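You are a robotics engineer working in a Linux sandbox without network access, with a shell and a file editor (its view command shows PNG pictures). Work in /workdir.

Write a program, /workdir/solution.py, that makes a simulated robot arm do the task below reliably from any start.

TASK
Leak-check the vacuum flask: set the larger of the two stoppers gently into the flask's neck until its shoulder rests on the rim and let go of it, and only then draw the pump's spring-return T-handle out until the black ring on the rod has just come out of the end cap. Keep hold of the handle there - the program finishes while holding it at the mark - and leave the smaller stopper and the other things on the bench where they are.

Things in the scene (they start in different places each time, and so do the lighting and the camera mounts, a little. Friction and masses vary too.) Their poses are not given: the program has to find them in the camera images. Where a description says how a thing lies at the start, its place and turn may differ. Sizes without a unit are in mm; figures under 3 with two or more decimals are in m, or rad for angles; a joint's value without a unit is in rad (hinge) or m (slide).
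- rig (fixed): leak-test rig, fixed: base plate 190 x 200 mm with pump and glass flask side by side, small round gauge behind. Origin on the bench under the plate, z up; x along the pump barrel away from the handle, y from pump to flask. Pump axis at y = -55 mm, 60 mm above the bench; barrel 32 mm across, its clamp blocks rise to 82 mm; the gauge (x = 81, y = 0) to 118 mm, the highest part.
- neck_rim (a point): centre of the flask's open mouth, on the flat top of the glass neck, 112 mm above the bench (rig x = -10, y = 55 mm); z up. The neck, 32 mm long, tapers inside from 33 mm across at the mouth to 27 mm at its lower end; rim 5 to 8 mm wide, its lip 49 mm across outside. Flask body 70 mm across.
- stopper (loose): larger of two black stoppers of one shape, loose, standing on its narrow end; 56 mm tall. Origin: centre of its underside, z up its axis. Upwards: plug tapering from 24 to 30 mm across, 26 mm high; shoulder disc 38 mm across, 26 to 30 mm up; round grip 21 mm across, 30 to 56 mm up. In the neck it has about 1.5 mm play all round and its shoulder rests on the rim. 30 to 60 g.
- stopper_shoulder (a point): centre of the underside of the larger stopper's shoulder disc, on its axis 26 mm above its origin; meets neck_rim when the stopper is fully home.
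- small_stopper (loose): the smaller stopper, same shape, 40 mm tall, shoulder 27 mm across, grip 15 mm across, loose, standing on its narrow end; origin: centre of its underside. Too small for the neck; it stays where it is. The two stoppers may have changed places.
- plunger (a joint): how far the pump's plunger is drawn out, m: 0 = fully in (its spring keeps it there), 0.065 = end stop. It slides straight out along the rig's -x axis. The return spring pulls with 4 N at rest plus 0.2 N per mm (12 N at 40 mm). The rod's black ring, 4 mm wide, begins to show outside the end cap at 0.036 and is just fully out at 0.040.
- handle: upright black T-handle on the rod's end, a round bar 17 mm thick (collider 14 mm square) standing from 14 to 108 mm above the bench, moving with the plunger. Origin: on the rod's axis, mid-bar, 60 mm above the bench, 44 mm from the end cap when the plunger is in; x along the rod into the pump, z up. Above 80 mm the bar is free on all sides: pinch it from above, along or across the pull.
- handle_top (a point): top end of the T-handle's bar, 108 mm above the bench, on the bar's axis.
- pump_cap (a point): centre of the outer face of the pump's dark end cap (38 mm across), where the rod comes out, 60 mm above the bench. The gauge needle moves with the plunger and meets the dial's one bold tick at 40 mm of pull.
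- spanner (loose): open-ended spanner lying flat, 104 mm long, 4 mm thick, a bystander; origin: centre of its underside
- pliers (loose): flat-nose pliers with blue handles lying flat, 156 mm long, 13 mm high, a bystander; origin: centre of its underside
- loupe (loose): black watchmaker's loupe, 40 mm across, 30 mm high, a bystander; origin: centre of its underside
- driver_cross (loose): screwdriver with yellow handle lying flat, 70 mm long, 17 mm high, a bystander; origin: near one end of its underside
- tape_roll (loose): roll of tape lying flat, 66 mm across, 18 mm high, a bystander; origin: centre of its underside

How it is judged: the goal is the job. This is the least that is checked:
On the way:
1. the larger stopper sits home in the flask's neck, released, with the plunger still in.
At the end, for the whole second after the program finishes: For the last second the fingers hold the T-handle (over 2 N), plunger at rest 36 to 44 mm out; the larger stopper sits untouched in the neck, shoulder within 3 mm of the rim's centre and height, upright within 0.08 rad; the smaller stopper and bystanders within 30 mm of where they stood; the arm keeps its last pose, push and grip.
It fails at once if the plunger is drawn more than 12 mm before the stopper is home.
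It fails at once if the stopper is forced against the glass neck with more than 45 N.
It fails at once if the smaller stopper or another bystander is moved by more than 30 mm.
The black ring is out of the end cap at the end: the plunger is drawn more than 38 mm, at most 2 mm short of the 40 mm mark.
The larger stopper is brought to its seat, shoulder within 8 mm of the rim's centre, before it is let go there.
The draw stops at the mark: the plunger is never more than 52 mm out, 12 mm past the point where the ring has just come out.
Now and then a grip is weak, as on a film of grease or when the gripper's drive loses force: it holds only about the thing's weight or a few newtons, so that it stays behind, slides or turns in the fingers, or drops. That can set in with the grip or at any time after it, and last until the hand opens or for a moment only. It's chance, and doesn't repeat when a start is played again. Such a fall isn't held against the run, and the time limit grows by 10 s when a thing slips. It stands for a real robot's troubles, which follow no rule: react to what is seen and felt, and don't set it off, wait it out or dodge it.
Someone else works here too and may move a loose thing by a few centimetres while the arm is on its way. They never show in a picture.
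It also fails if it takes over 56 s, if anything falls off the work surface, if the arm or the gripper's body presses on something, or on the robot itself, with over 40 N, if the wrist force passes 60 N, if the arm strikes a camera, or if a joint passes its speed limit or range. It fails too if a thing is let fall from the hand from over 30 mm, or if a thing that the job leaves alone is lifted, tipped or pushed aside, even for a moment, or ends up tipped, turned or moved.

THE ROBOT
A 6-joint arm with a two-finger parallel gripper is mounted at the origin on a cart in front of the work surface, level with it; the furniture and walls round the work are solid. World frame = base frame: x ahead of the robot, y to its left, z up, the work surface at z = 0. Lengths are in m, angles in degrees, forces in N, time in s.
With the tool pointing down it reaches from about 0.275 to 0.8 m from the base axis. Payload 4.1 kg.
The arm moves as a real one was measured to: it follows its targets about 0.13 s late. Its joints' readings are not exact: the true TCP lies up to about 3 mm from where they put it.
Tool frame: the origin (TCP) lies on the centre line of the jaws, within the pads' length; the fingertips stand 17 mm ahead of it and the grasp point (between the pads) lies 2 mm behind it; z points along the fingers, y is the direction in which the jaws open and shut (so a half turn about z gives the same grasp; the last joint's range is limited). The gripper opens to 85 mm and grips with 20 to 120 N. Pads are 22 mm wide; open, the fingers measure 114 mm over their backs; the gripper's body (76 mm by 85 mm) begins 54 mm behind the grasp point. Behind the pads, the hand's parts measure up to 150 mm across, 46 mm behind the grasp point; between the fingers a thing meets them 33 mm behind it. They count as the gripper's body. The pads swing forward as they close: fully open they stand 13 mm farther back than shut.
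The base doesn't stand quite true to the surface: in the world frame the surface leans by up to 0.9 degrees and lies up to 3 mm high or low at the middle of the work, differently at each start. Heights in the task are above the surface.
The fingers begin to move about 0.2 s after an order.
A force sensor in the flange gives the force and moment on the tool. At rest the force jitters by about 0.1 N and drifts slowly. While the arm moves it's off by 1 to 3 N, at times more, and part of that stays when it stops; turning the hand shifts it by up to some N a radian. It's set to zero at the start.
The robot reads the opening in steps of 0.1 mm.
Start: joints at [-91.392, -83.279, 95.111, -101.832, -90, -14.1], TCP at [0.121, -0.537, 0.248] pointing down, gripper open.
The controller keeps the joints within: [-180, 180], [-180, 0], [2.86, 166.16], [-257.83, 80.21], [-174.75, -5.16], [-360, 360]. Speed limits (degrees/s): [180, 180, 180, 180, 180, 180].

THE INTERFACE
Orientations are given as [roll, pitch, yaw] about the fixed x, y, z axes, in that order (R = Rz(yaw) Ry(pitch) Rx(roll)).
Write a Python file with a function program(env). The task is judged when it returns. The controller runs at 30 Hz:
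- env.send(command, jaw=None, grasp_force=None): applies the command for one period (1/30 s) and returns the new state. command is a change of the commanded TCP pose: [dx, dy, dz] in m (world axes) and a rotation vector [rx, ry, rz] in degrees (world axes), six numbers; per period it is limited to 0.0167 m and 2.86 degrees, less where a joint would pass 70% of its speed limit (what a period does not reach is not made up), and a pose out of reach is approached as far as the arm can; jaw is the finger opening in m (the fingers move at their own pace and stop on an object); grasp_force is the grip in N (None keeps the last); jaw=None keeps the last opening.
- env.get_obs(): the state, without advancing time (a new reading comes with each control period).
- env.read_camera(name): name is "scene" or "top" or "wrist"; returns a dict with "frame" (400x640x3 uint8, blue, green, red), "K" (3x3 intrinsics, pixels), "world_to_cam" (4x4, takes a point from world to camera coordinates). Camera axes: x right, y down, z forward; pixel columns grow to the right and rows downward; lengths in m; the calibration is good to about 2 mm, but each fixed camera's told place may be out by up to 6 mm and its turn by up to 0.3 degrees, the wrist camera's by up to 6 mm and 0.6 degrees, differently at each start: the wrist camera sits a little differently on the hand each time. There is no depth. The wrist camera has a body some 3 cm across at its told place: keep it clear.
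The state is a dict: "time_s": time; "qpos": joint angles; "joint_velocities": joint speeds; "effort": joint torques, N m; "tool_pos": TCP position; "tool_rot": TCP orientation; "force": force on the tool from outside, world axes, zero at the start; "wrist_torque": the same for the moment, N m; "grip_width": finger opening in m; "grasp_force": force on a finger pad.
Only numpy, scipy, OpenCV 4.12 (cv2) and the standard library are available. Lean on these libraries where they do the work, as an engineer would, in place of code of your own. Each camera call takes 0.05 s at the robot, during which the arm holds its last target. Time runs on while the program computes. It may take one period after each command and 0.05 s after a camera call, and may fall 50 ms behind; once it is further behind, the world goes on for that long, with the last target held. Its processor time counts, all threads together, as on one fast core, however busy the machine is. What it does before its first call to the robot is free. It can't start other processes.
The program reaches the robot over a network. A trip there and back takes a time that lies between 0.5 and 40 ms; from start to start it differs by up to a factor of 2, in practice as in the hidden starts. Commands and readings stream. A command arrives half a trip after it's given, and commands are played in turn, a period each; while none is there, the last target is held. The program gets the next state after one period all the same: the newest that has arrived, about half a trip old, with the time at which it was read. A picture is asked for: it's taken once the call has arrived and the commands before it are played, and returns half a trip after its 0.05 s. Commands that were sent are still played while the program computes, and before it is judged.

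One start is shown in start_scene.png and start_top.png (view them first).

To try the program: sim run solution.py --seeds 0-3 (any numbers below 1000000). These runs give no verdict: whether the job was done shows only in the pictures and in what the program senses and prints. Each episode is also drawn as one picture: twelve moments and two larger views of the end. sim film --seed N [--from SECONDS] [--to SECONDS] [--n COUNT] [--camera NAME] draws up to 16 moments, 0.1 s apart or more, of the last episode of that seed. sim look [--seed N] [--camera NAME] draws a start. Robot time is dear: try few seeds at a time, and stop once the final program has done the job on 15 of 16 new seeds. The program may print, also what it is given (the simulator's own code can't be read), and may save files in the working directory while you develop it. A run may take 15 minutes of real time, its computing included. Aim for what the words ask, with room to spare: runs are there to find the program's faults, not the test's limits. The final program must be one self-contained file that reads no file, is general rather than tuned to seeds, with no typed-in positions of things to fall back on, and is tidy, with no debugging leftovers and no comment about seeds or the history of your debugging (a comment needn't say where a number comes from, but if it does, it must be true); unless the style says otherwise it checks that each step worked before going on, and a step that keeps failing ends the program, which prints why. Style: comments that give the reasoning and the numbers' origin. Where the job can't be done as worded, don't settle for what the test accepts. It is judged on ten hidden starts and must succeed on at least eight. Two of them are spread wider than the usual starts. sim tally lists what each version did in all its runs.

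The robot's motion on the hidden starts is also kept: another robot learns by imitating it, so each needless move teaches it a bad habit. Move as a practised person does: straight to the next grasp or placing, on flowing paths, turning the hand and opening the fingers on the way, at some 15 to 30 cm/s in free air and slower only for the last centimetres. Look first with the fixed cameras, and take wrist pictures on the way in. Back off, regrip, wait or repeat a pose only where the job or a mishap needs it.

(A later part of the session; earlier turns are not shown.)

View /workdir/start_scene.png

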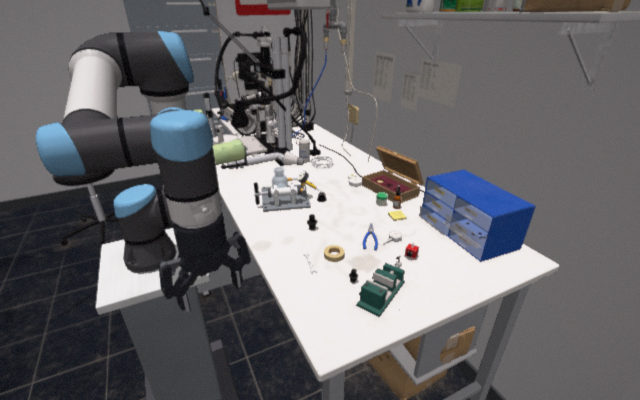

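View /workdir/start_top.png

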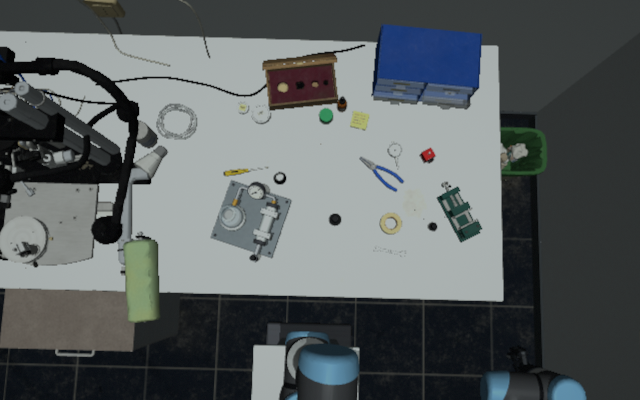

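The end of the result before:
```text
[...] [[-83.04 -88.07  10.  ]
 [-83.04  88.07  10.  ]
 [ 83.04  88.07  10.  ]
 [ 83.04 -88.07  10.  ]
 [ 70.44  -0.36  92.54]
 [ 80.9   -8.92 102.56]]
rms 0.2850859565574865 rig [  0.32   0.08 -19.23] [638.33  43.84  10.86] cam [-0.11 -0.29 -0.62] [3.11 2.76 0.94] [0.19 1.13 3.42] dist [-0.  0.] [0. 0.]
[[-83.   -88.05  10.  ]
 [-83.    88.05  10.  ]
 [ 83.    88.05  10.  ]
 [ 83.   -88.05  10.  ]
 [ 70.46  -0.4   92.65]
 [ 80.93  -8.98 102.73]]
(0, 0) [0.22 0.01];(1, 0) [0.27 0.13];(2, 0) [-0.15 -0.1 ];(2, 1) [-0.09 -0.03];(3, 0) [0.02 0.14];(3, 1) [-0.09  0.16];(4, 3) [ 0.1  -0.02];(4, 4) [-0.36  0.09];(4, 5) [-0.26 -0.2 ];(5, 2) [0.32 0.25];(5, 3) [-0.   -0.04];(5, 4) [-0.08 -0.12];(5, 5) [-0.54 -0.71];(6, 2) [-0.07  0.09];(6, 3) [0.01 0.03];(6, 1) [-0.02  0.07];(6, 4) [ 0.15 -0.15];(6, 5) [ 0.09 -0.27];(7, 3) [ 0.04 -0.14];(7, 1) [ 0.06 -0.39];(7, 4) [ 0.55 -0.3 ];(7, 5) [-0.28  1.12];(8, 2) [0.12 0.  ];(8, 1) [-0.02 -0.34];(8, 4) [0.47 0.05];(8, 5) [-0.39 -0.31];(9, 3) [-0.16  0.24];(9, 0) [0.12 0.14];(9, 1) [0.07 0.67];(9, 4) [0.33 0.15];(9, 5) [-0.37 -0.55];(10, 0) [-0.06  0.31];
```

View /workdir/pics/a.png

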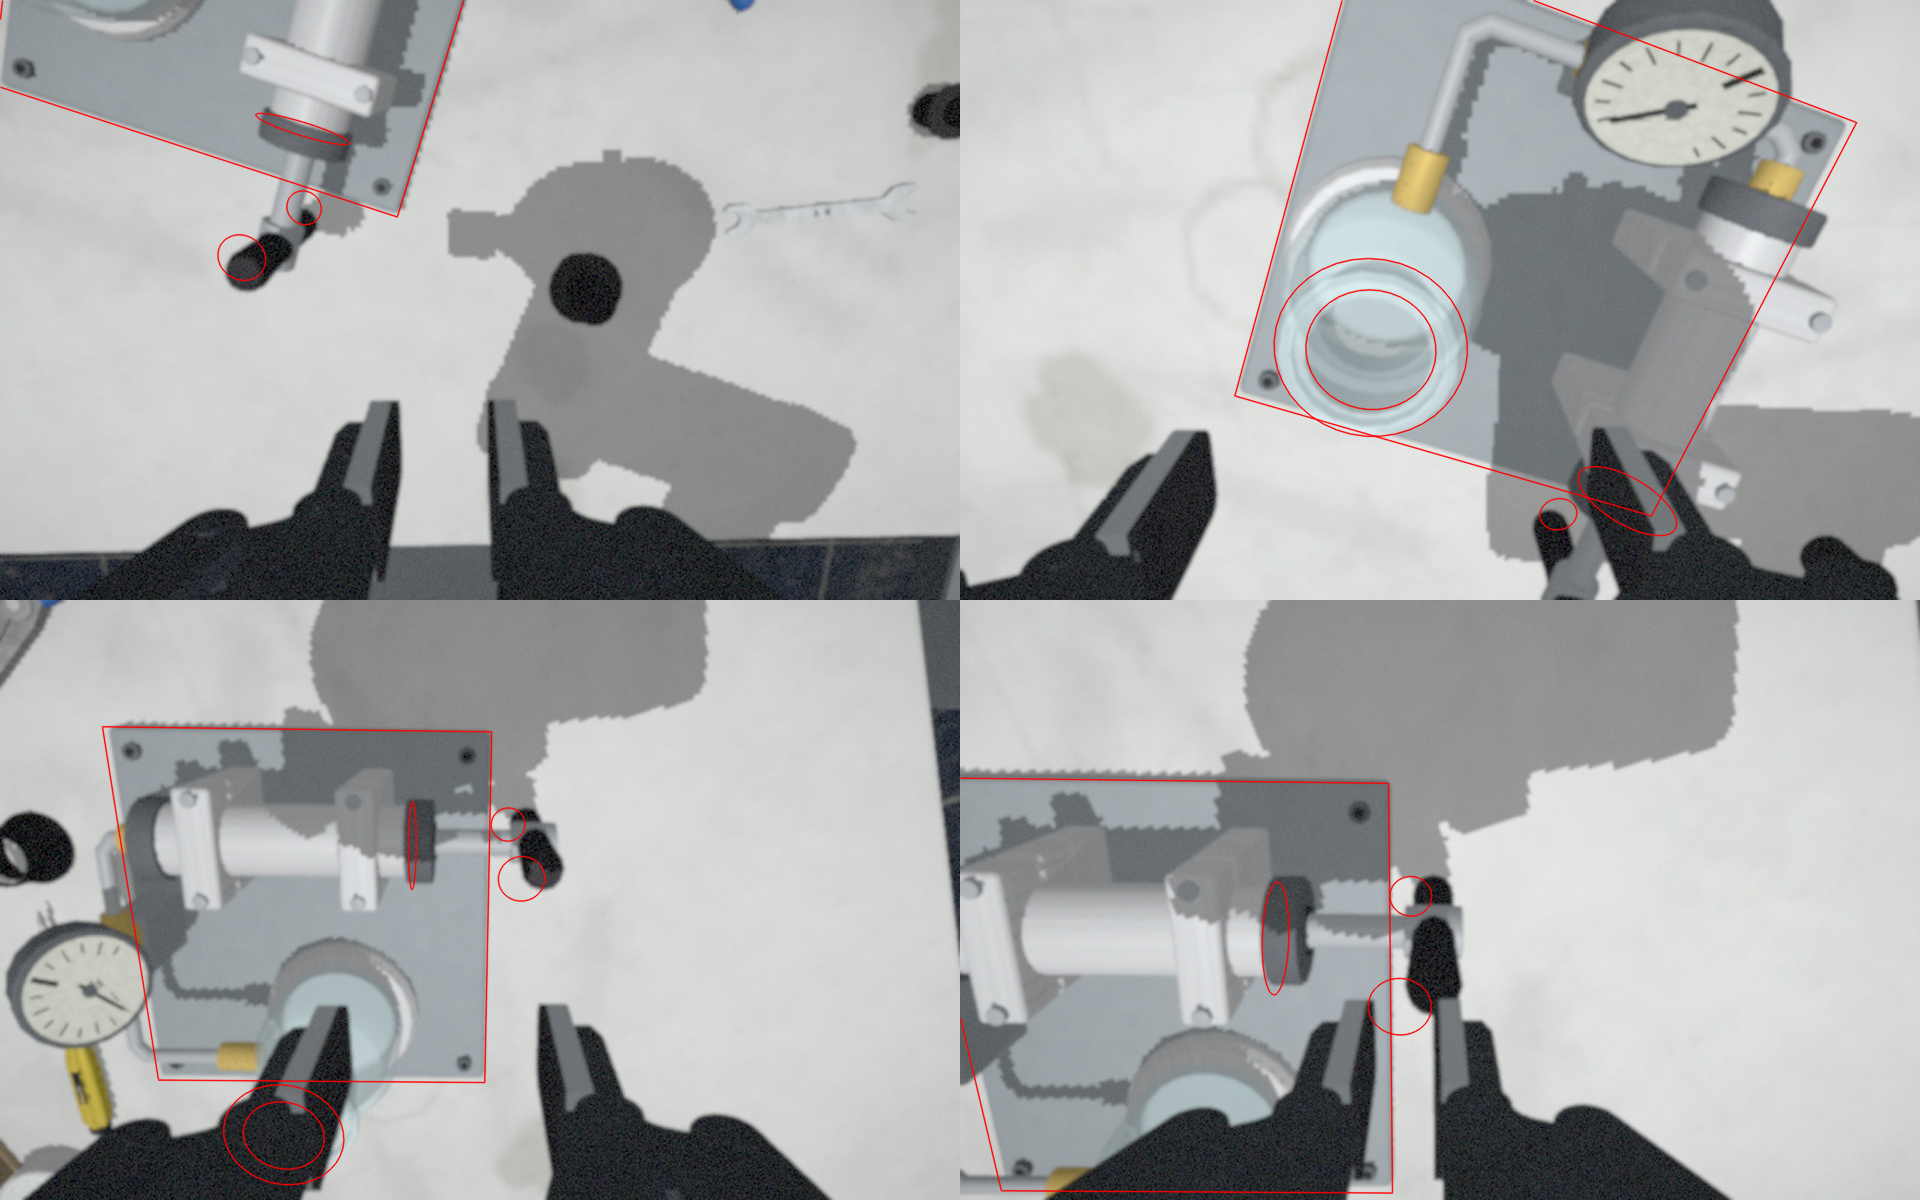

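```bash
cd /workdir; cat > dev/ba2.py <<'E'
from ba import *
from scipy.ndimage import map_coordinates as mc
th=np.linspace(0,2*np.pi,90);c,sn=np.cos(th),np.sin(th)
cz=lambda p,r:np.c_[r*c,r*sn,0*c]+p
cx=lambda p,r:np.c_[0*c,r*c,r*sn]+p
def samp(i,P,ch):
    f=pics[i]['frame'].astype('f4');g=ch(f);uv=proj(x,i,P/1e3);return mc(g,uv.T[::-1],order=1)
cy=lambda f:cv2.GaussianBlur(f[...,0]+f[...,1]-1.5*f[...,2],(0,0),.7)
for z in np.arange(100,112):
    print(z,[round(float(sum((samp(i,cz([-10,55,z],r-.5),cy)-samp(i,cz([-10,55,z],r+.5),cy)).mean() for i in (4,5,6,7,8))),1) for r in (16,16.5,17,21.5,24,24.5)])
ims=[]
dz=np.array([0,0,-6])
for i,ctr in ((2,[-100,-55,60]),(3,[-100,-55,60]),(9,[-100,-55,60]),(10,[-100,-55,60]),(4,[-10,55,100]),(7,[-10,55,100])):
    uv=proj(x,i,np.array(ctr)/1e3);s=4;o=uv-80
    im=cv2.warpAffine((255*(pics[i]['frame']/160.).clip(0,1)**.6).astype('u1'),np.array([[s,0,-s*o[0]],[0,s,-s*o[1]]]),(640,640),flags=cv2.INTER_CUBIC)
    for P in [cz([-10,55,110],24.5),cz([-10,55,112],16.5),cz([-114,-55,108],8.5),cz([-114,-55,14],8.5),cx([-70,-55,60],19),np.array([[-95,-100,12],[-95,100,12],[95,100,12],[95,-100,12]])]:
        cv2.polylines(im,[(((proj(x,i,(P+dz)/1e3)-o)*s)*16).astype('i4')],True,(0,0,255),1,cv2.LINE_AA,4)
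    ims.append(im)
cv2.imwrite('pics/a.png',np.vstack([np.hstack(ims[:3]),np.hstack(ims[3:])]))
ims=[]
for i in range(12):
    d=pickle.load(open(f'data/s{i}.pkl','rb'));ims.append((255*(d['wrist']['frame'][250:]/160.).clip(0,1)**.6).astype('u1'))
cv2.imwrite('pics/b.png',np.vstack([np.hstack(ims[i:i+2]) for i in range(0,12,2)]))
E
python3 dev/ba2.py
```

View /workdir/pics/a.png

View /workdir/pics/b.png

```text
100 [-0.7, 1.0, 4.0, -4.1, -2.0, 0.3]
101 [-1.2, -0.0, 3.1, -5.8, 0.5, 3.8]
102 [-1.4, -0.0, 2.1, -8.1, 3.8, 6.8]
103 [-1.5, 0.2, 1.2, -10.6, 6.4, 7.4]
104 [-2.4, -0.2, 0.5, -12.0, 6.6, 5.9]
105 [-4.5, -1.5, -0.1, -11.3, 5.0, 3.8]
106 [-6.9, -3.6, -1.2, -7.9, 3.1, 2.7]
107 [-9.1, -6.0, -2.5, -3.2, 2.2, 3.8]
108 [-10.8, -8.0, -4.3, 0.5, 3.4, 6.9]
109 [-11.8, -9.5, -6.5, 2.5, 6.6, 10.4]
110 [-12.2, -10.6, -9.2, 3.6, 10.0, 13.2]
111 [-12.6, -11.9, -12.1, 4.7, 12.6, 15.7]
```

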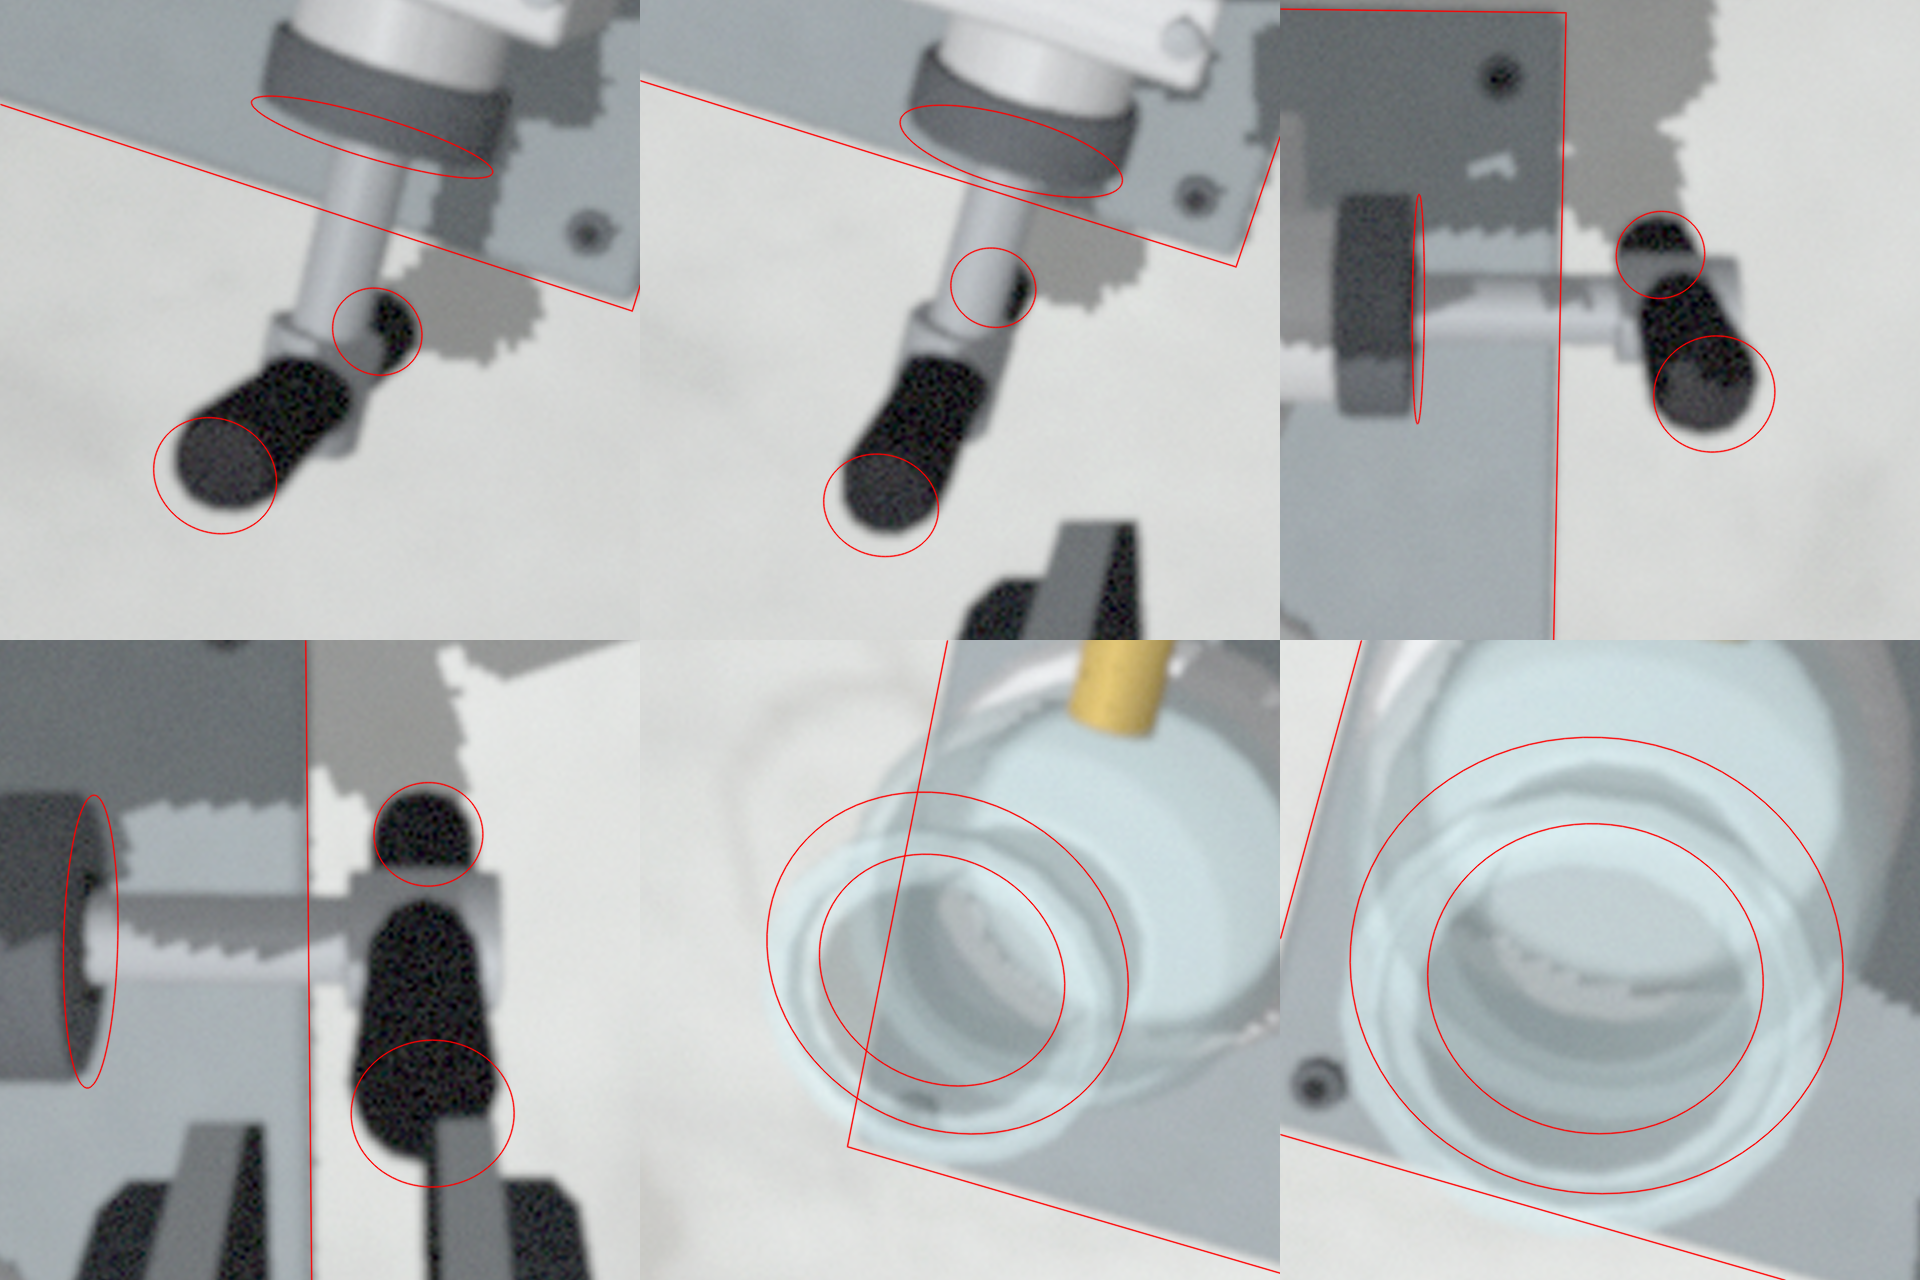

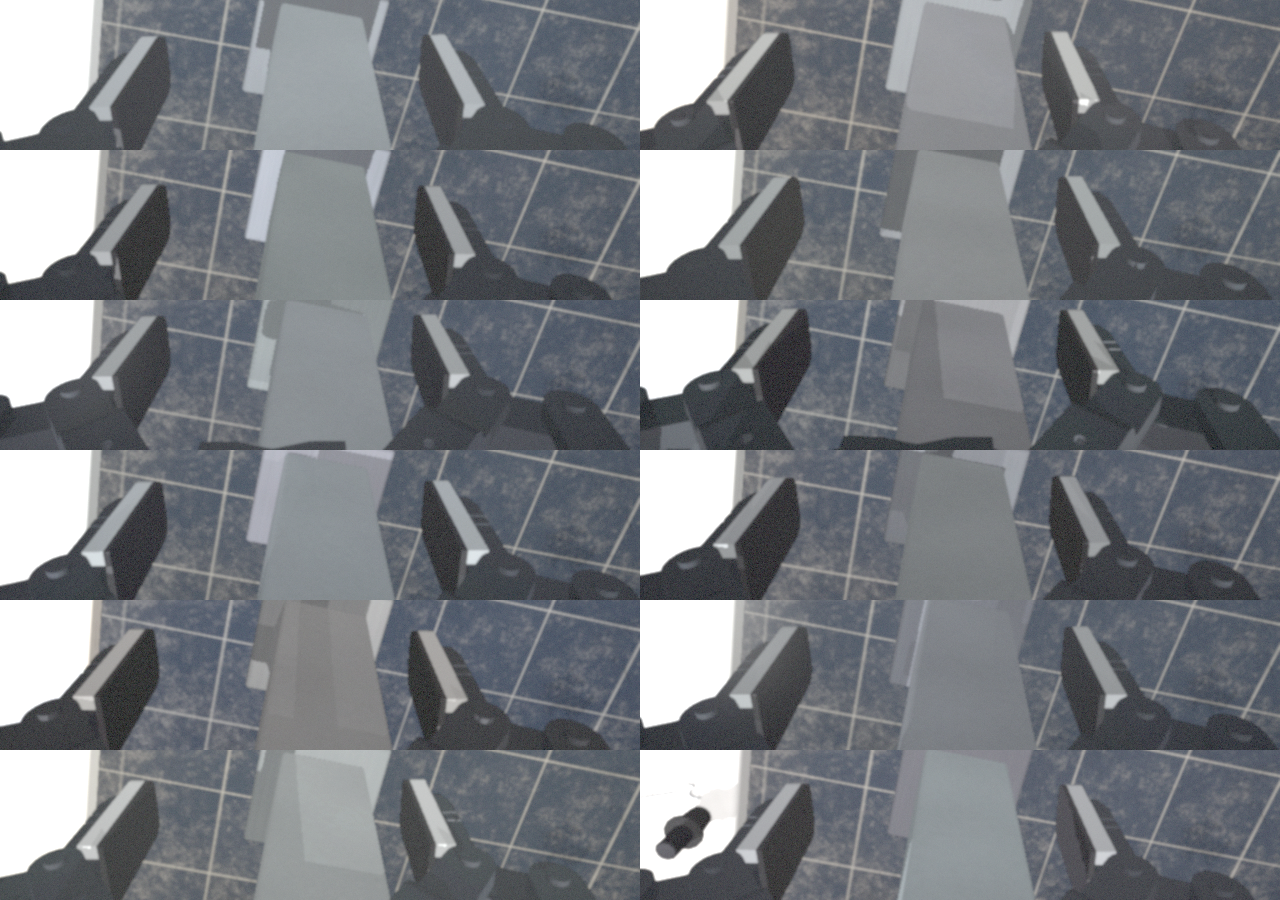

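```bash
cd /workdir; cat > dev/ba3.py <<'E'
from ba import *
from scipy.ndimage import map_coordinates as mc
def T(o):
    T=np.eye(4);T[:3,:3]=R.from_euler('xyz',o['tool_rot'],degrees=True).as_matrix();T[:3,3]=o['tool_pos'];return T
d=pickle.load(open('data/s0.pkl','rb'))
M=H(x[6:9],x[9:12])@d['wrist']['world_to_cam']@T(d['obs'])
print(np.linalg.inv(M)[:3,3]*1e3)
ims=[]
for f in (d['wrist']['frame'],pics[1]['frame'],pics[2]['frame']):
    ys=np.arange(-70,70,.1);zs=np.arange(25,-45,-.1);Y,Z=np.meshgrid(ys,zs)
    P=np.stack([0*Y+11,Y,Z,0*Y+1000],-1)@(K@M[:3]).T
    im=cv2.remap((255*(f/130.).clip(0,1)**.6).astype('u1'),(P[...,0]/P[...,2]).astype('f4'),(P[...,1]/P[...,2]).astype('f4'),cv2.INTER_CUBIC)
    im[50::100,::4]=(0,0,255);im[::4,::100]=(0,0,255);ims.append(im)
cv2.imwrite('pics/a.png',np.vstack(ims))
th=np.linspace(0,2*np.pi,90);c,sn=np.cos(th),np.sin(th)
ims=[]
for z in (108,112,116):
  row=[]
  for i in (4,5,6,7,8):
    X,Y=np.meshgrid(np.arange(-32,32,.2)-10,np.arange(-32,32,.2)+55)
    uv=proj(x,i,np.stack([X,Y,0*X+z],-1)/1e3).astype('f4')
    im=cv2.remap(((pics[i]['frame']-50.)*2.5).clip(0,255).astype('u1'),uv,None,cv2.INTER_CUBIC)
    for r in(16.5,24.5):cv2.circle(im,(640,640),int(r*20),(0,0,255),1,cv2.LINE_AA,2)
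    row.append(im)
  ims.append(np.hstack(row))
cv2.imwrite('pics/b.png',np.vstack(ims))
E
python3 dev/ba3.py
```

View /workdir/pics/a.png

View /workdir/pics/b.png

```text
[  83.23    7.43 -124.83]
```

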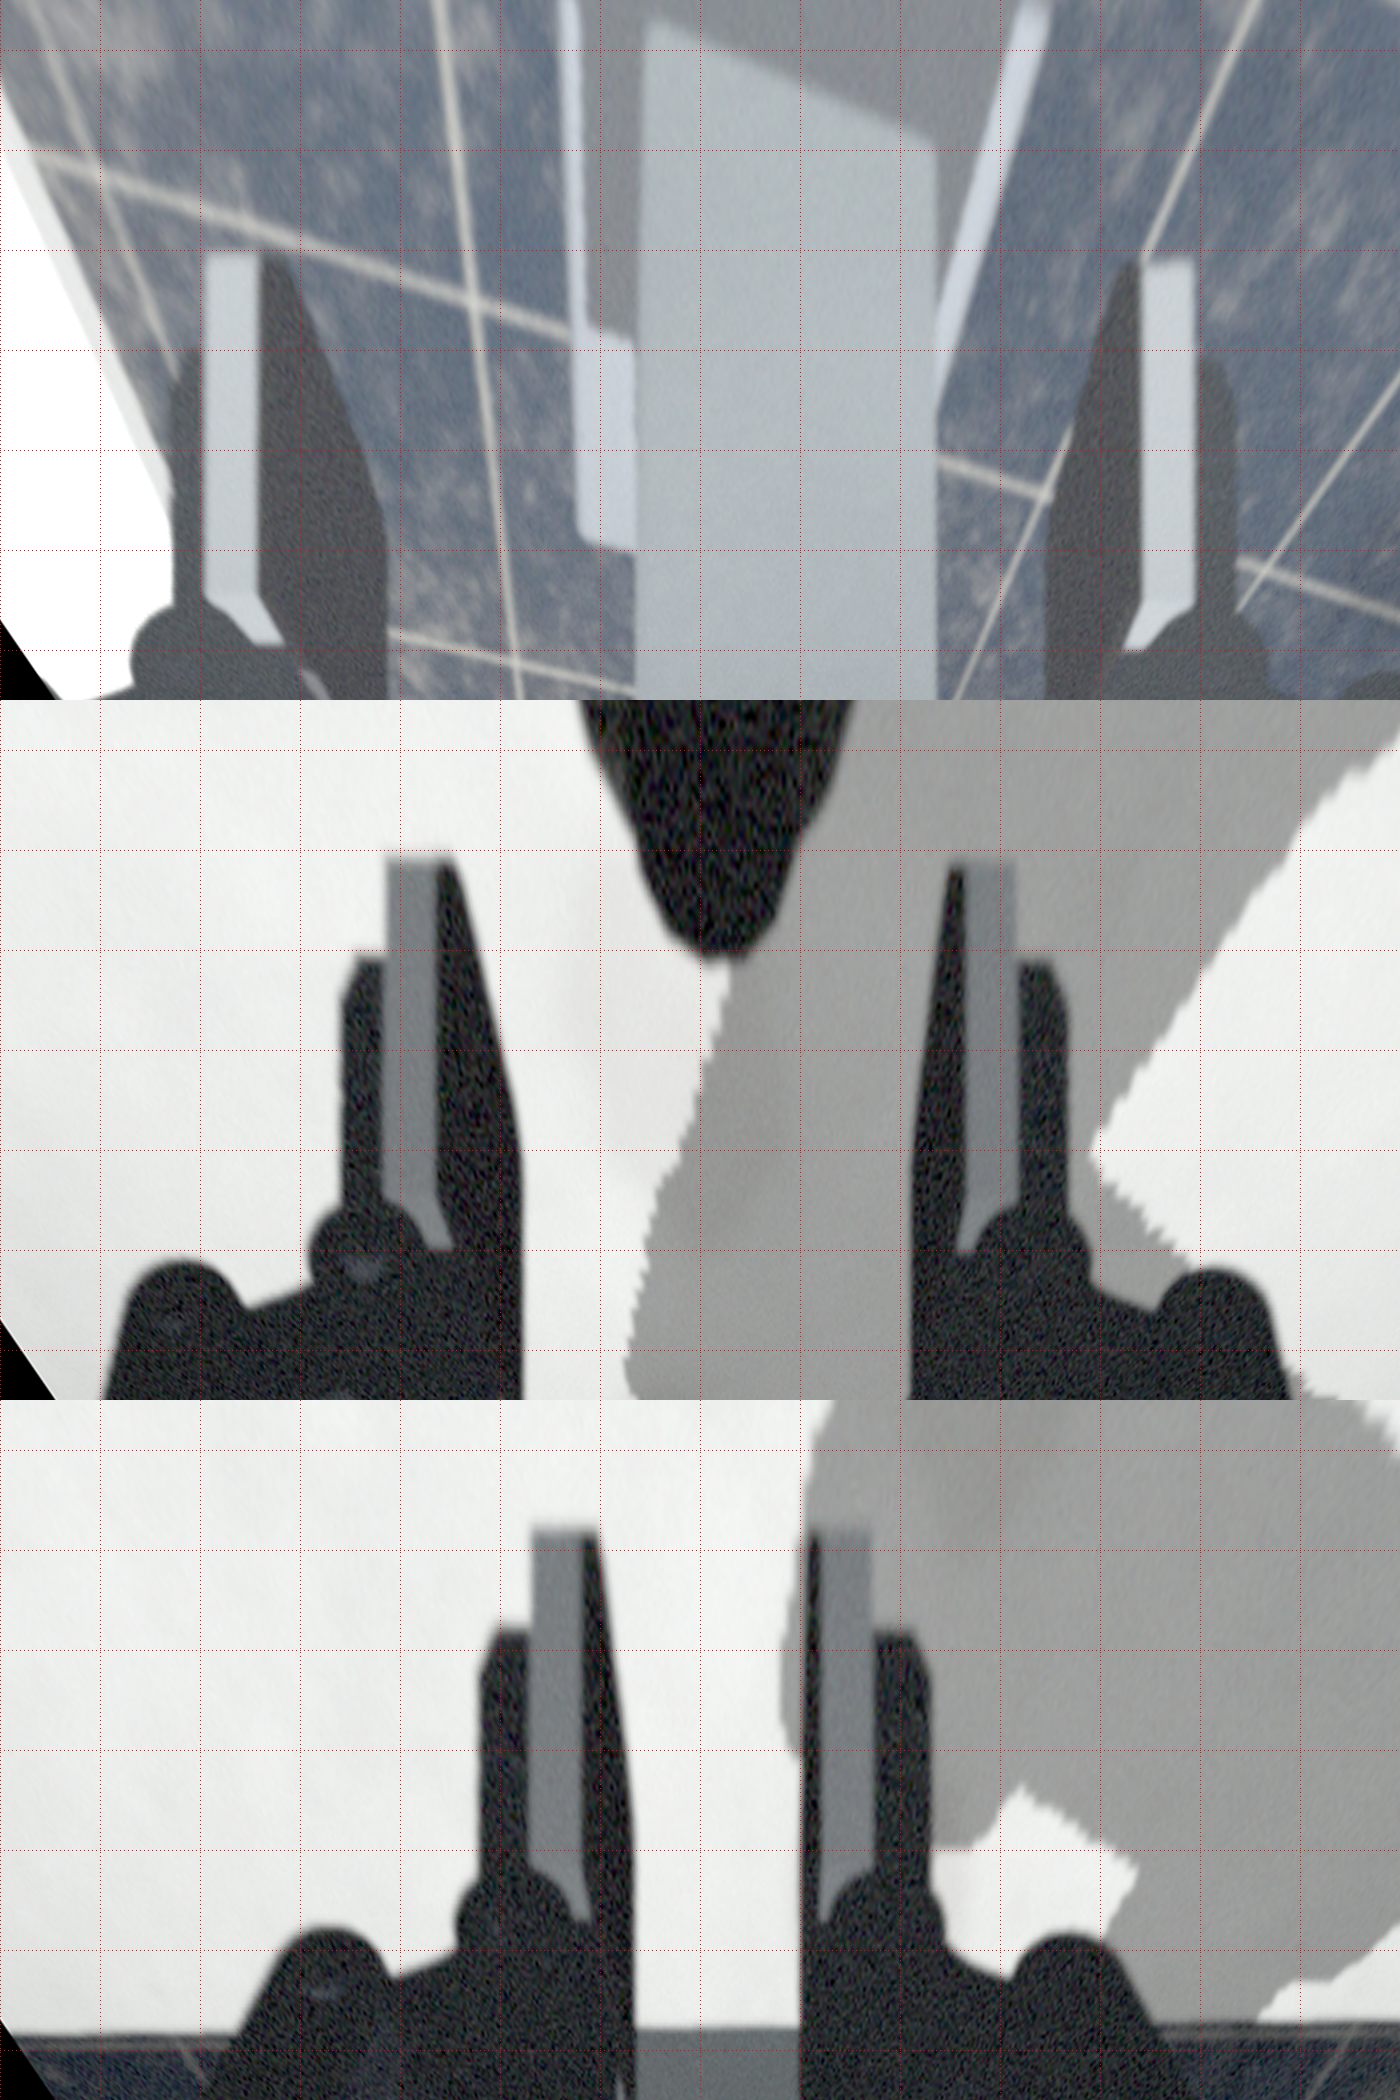

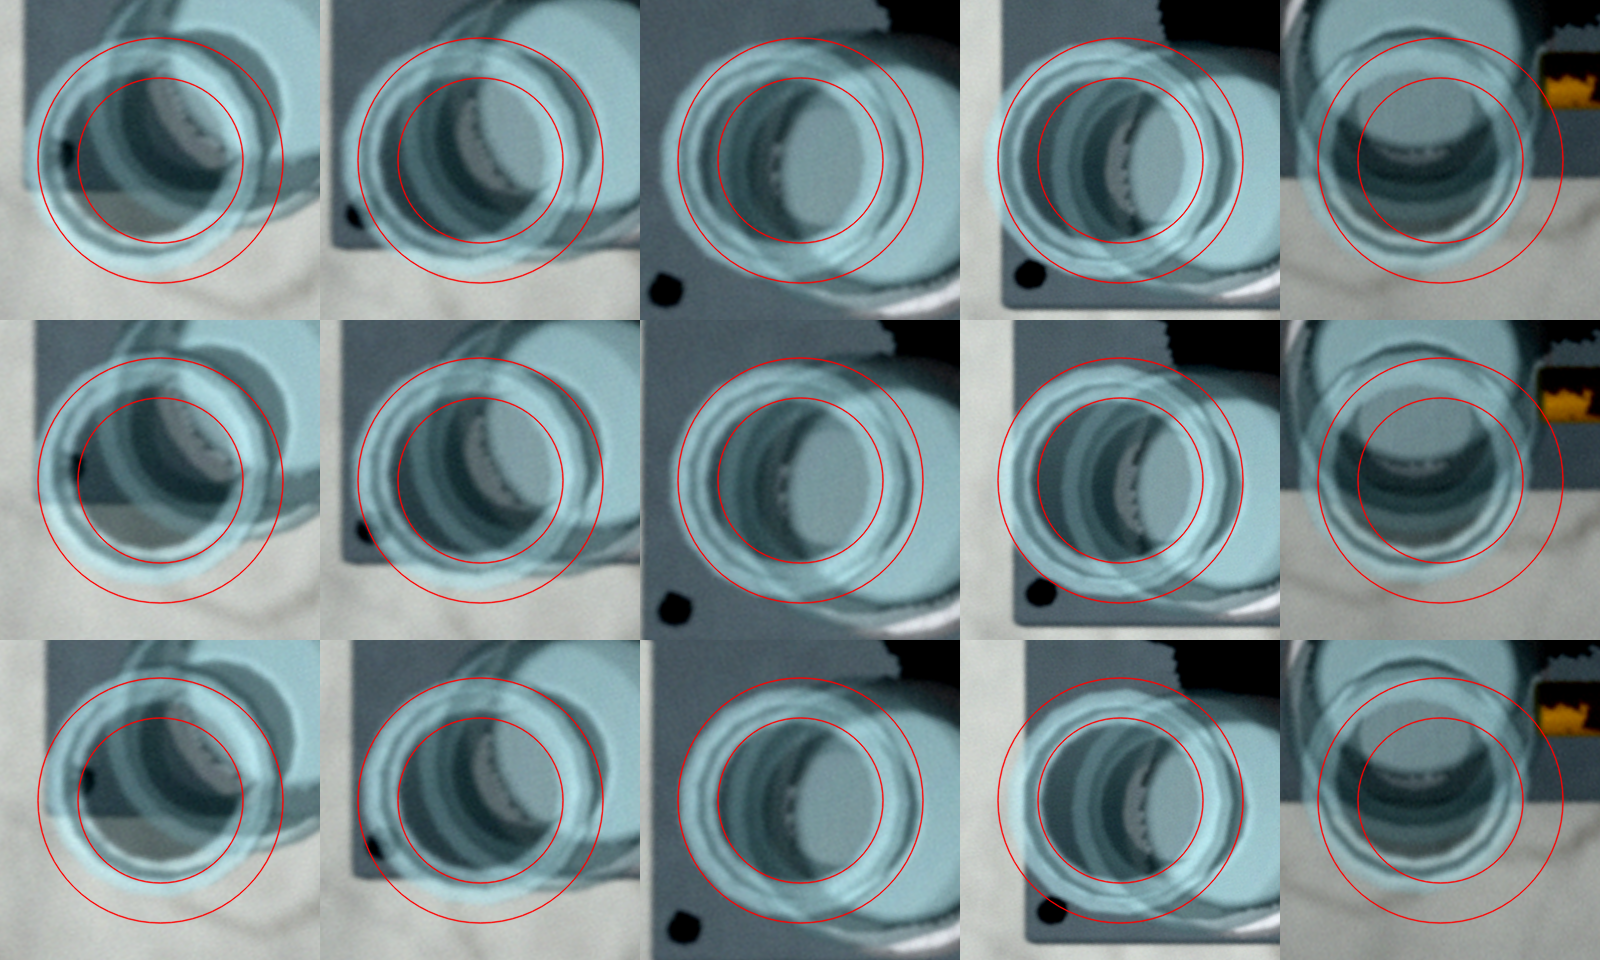

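```bash
cd /workdir; cat > dev/ba4.py <<'E'
from ba import *
from scipy.ndimage import map_coordinates as mc
from scipy.optimize import minimize
th=np.linspace(0,2*np.pi,120);c,sn=np.cos(th),np.sin(th)
cz=lambda p,r:np.c_[r*c,r*sn,0*c]+p
G={i:cv2.GaussianBlur(pics[i]['frame'][...,1].astype('f4'),(0,0),.6) for i in range(11)}
samp=lambda i,P:mc(G[i],proj(x,i,P/1e3).T[::-1],order=1).mean()
V=(4,5,6,7,8)
print('mouth',minimize(lambda p:sum(samp(i,cz(p[:3],p[3]-.5))-samp(i,cz(p[:3],p[3]+.5)) for i in V),[-15,55,105,16.5],method='Nelder-Mead',options=dict(initial_simplex=np.array([-15,55,105,16.5])+np.vstack([np.zeros(4),np.eye(4)*.5]))).x)
print('lip',minimize(lambda p:-sum(samp(i,cz(p[:3],p[3]-.5))-samp(i,cz(p[:3],p[3]+.5)) for i in V),[-15,55,104,24],method='Nelder-Mead',options=dict(initial_simplex=np.array([-15,55,104,24])+np.vstack([np.zeros(4),np.eye(4)*.5]))).x)
ims=[]
for ctr,V,rs in (((-15,55,106),V,(16.5,24.5)),((-113,-55,94),(2,3,9,10,8),(8.5,)),((-69,-55,54),(0,2,3,9,10),(19,))):
  row=[]
  for i in V:
    X,Y=np.meshgrid(np.arange(-32,32,.2)+ctr[0],np.arange(-32,32,.2)+ctr[1])
    uv=proj(x,i,np.stack([X,Y,0*X+ctr[2]],-1)/1e3).astype('f4')
    im=cv2.remap(((pics[i]['frame']-0.)*1.7).clip(0,255).astype('u1'),uv,None,cv2.INTER_CUBIC)
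    for r in rs+(.3,):cv2.circle(im,(640,640),int(r*20),(0,0,255),1,cv2.LINE_AA,2)
    row.append(im)
  ims.append(np.hstack(row))
cv2.imwrite('pics/b.png',np.vstack(ims))
E
python3 dev/ba4.py
```

View /workdir/pics/b.png

```text
mouth [-14.99  54.87 104.81  16.84]
lip [-15.04  54.85 105.3   23.81]
```

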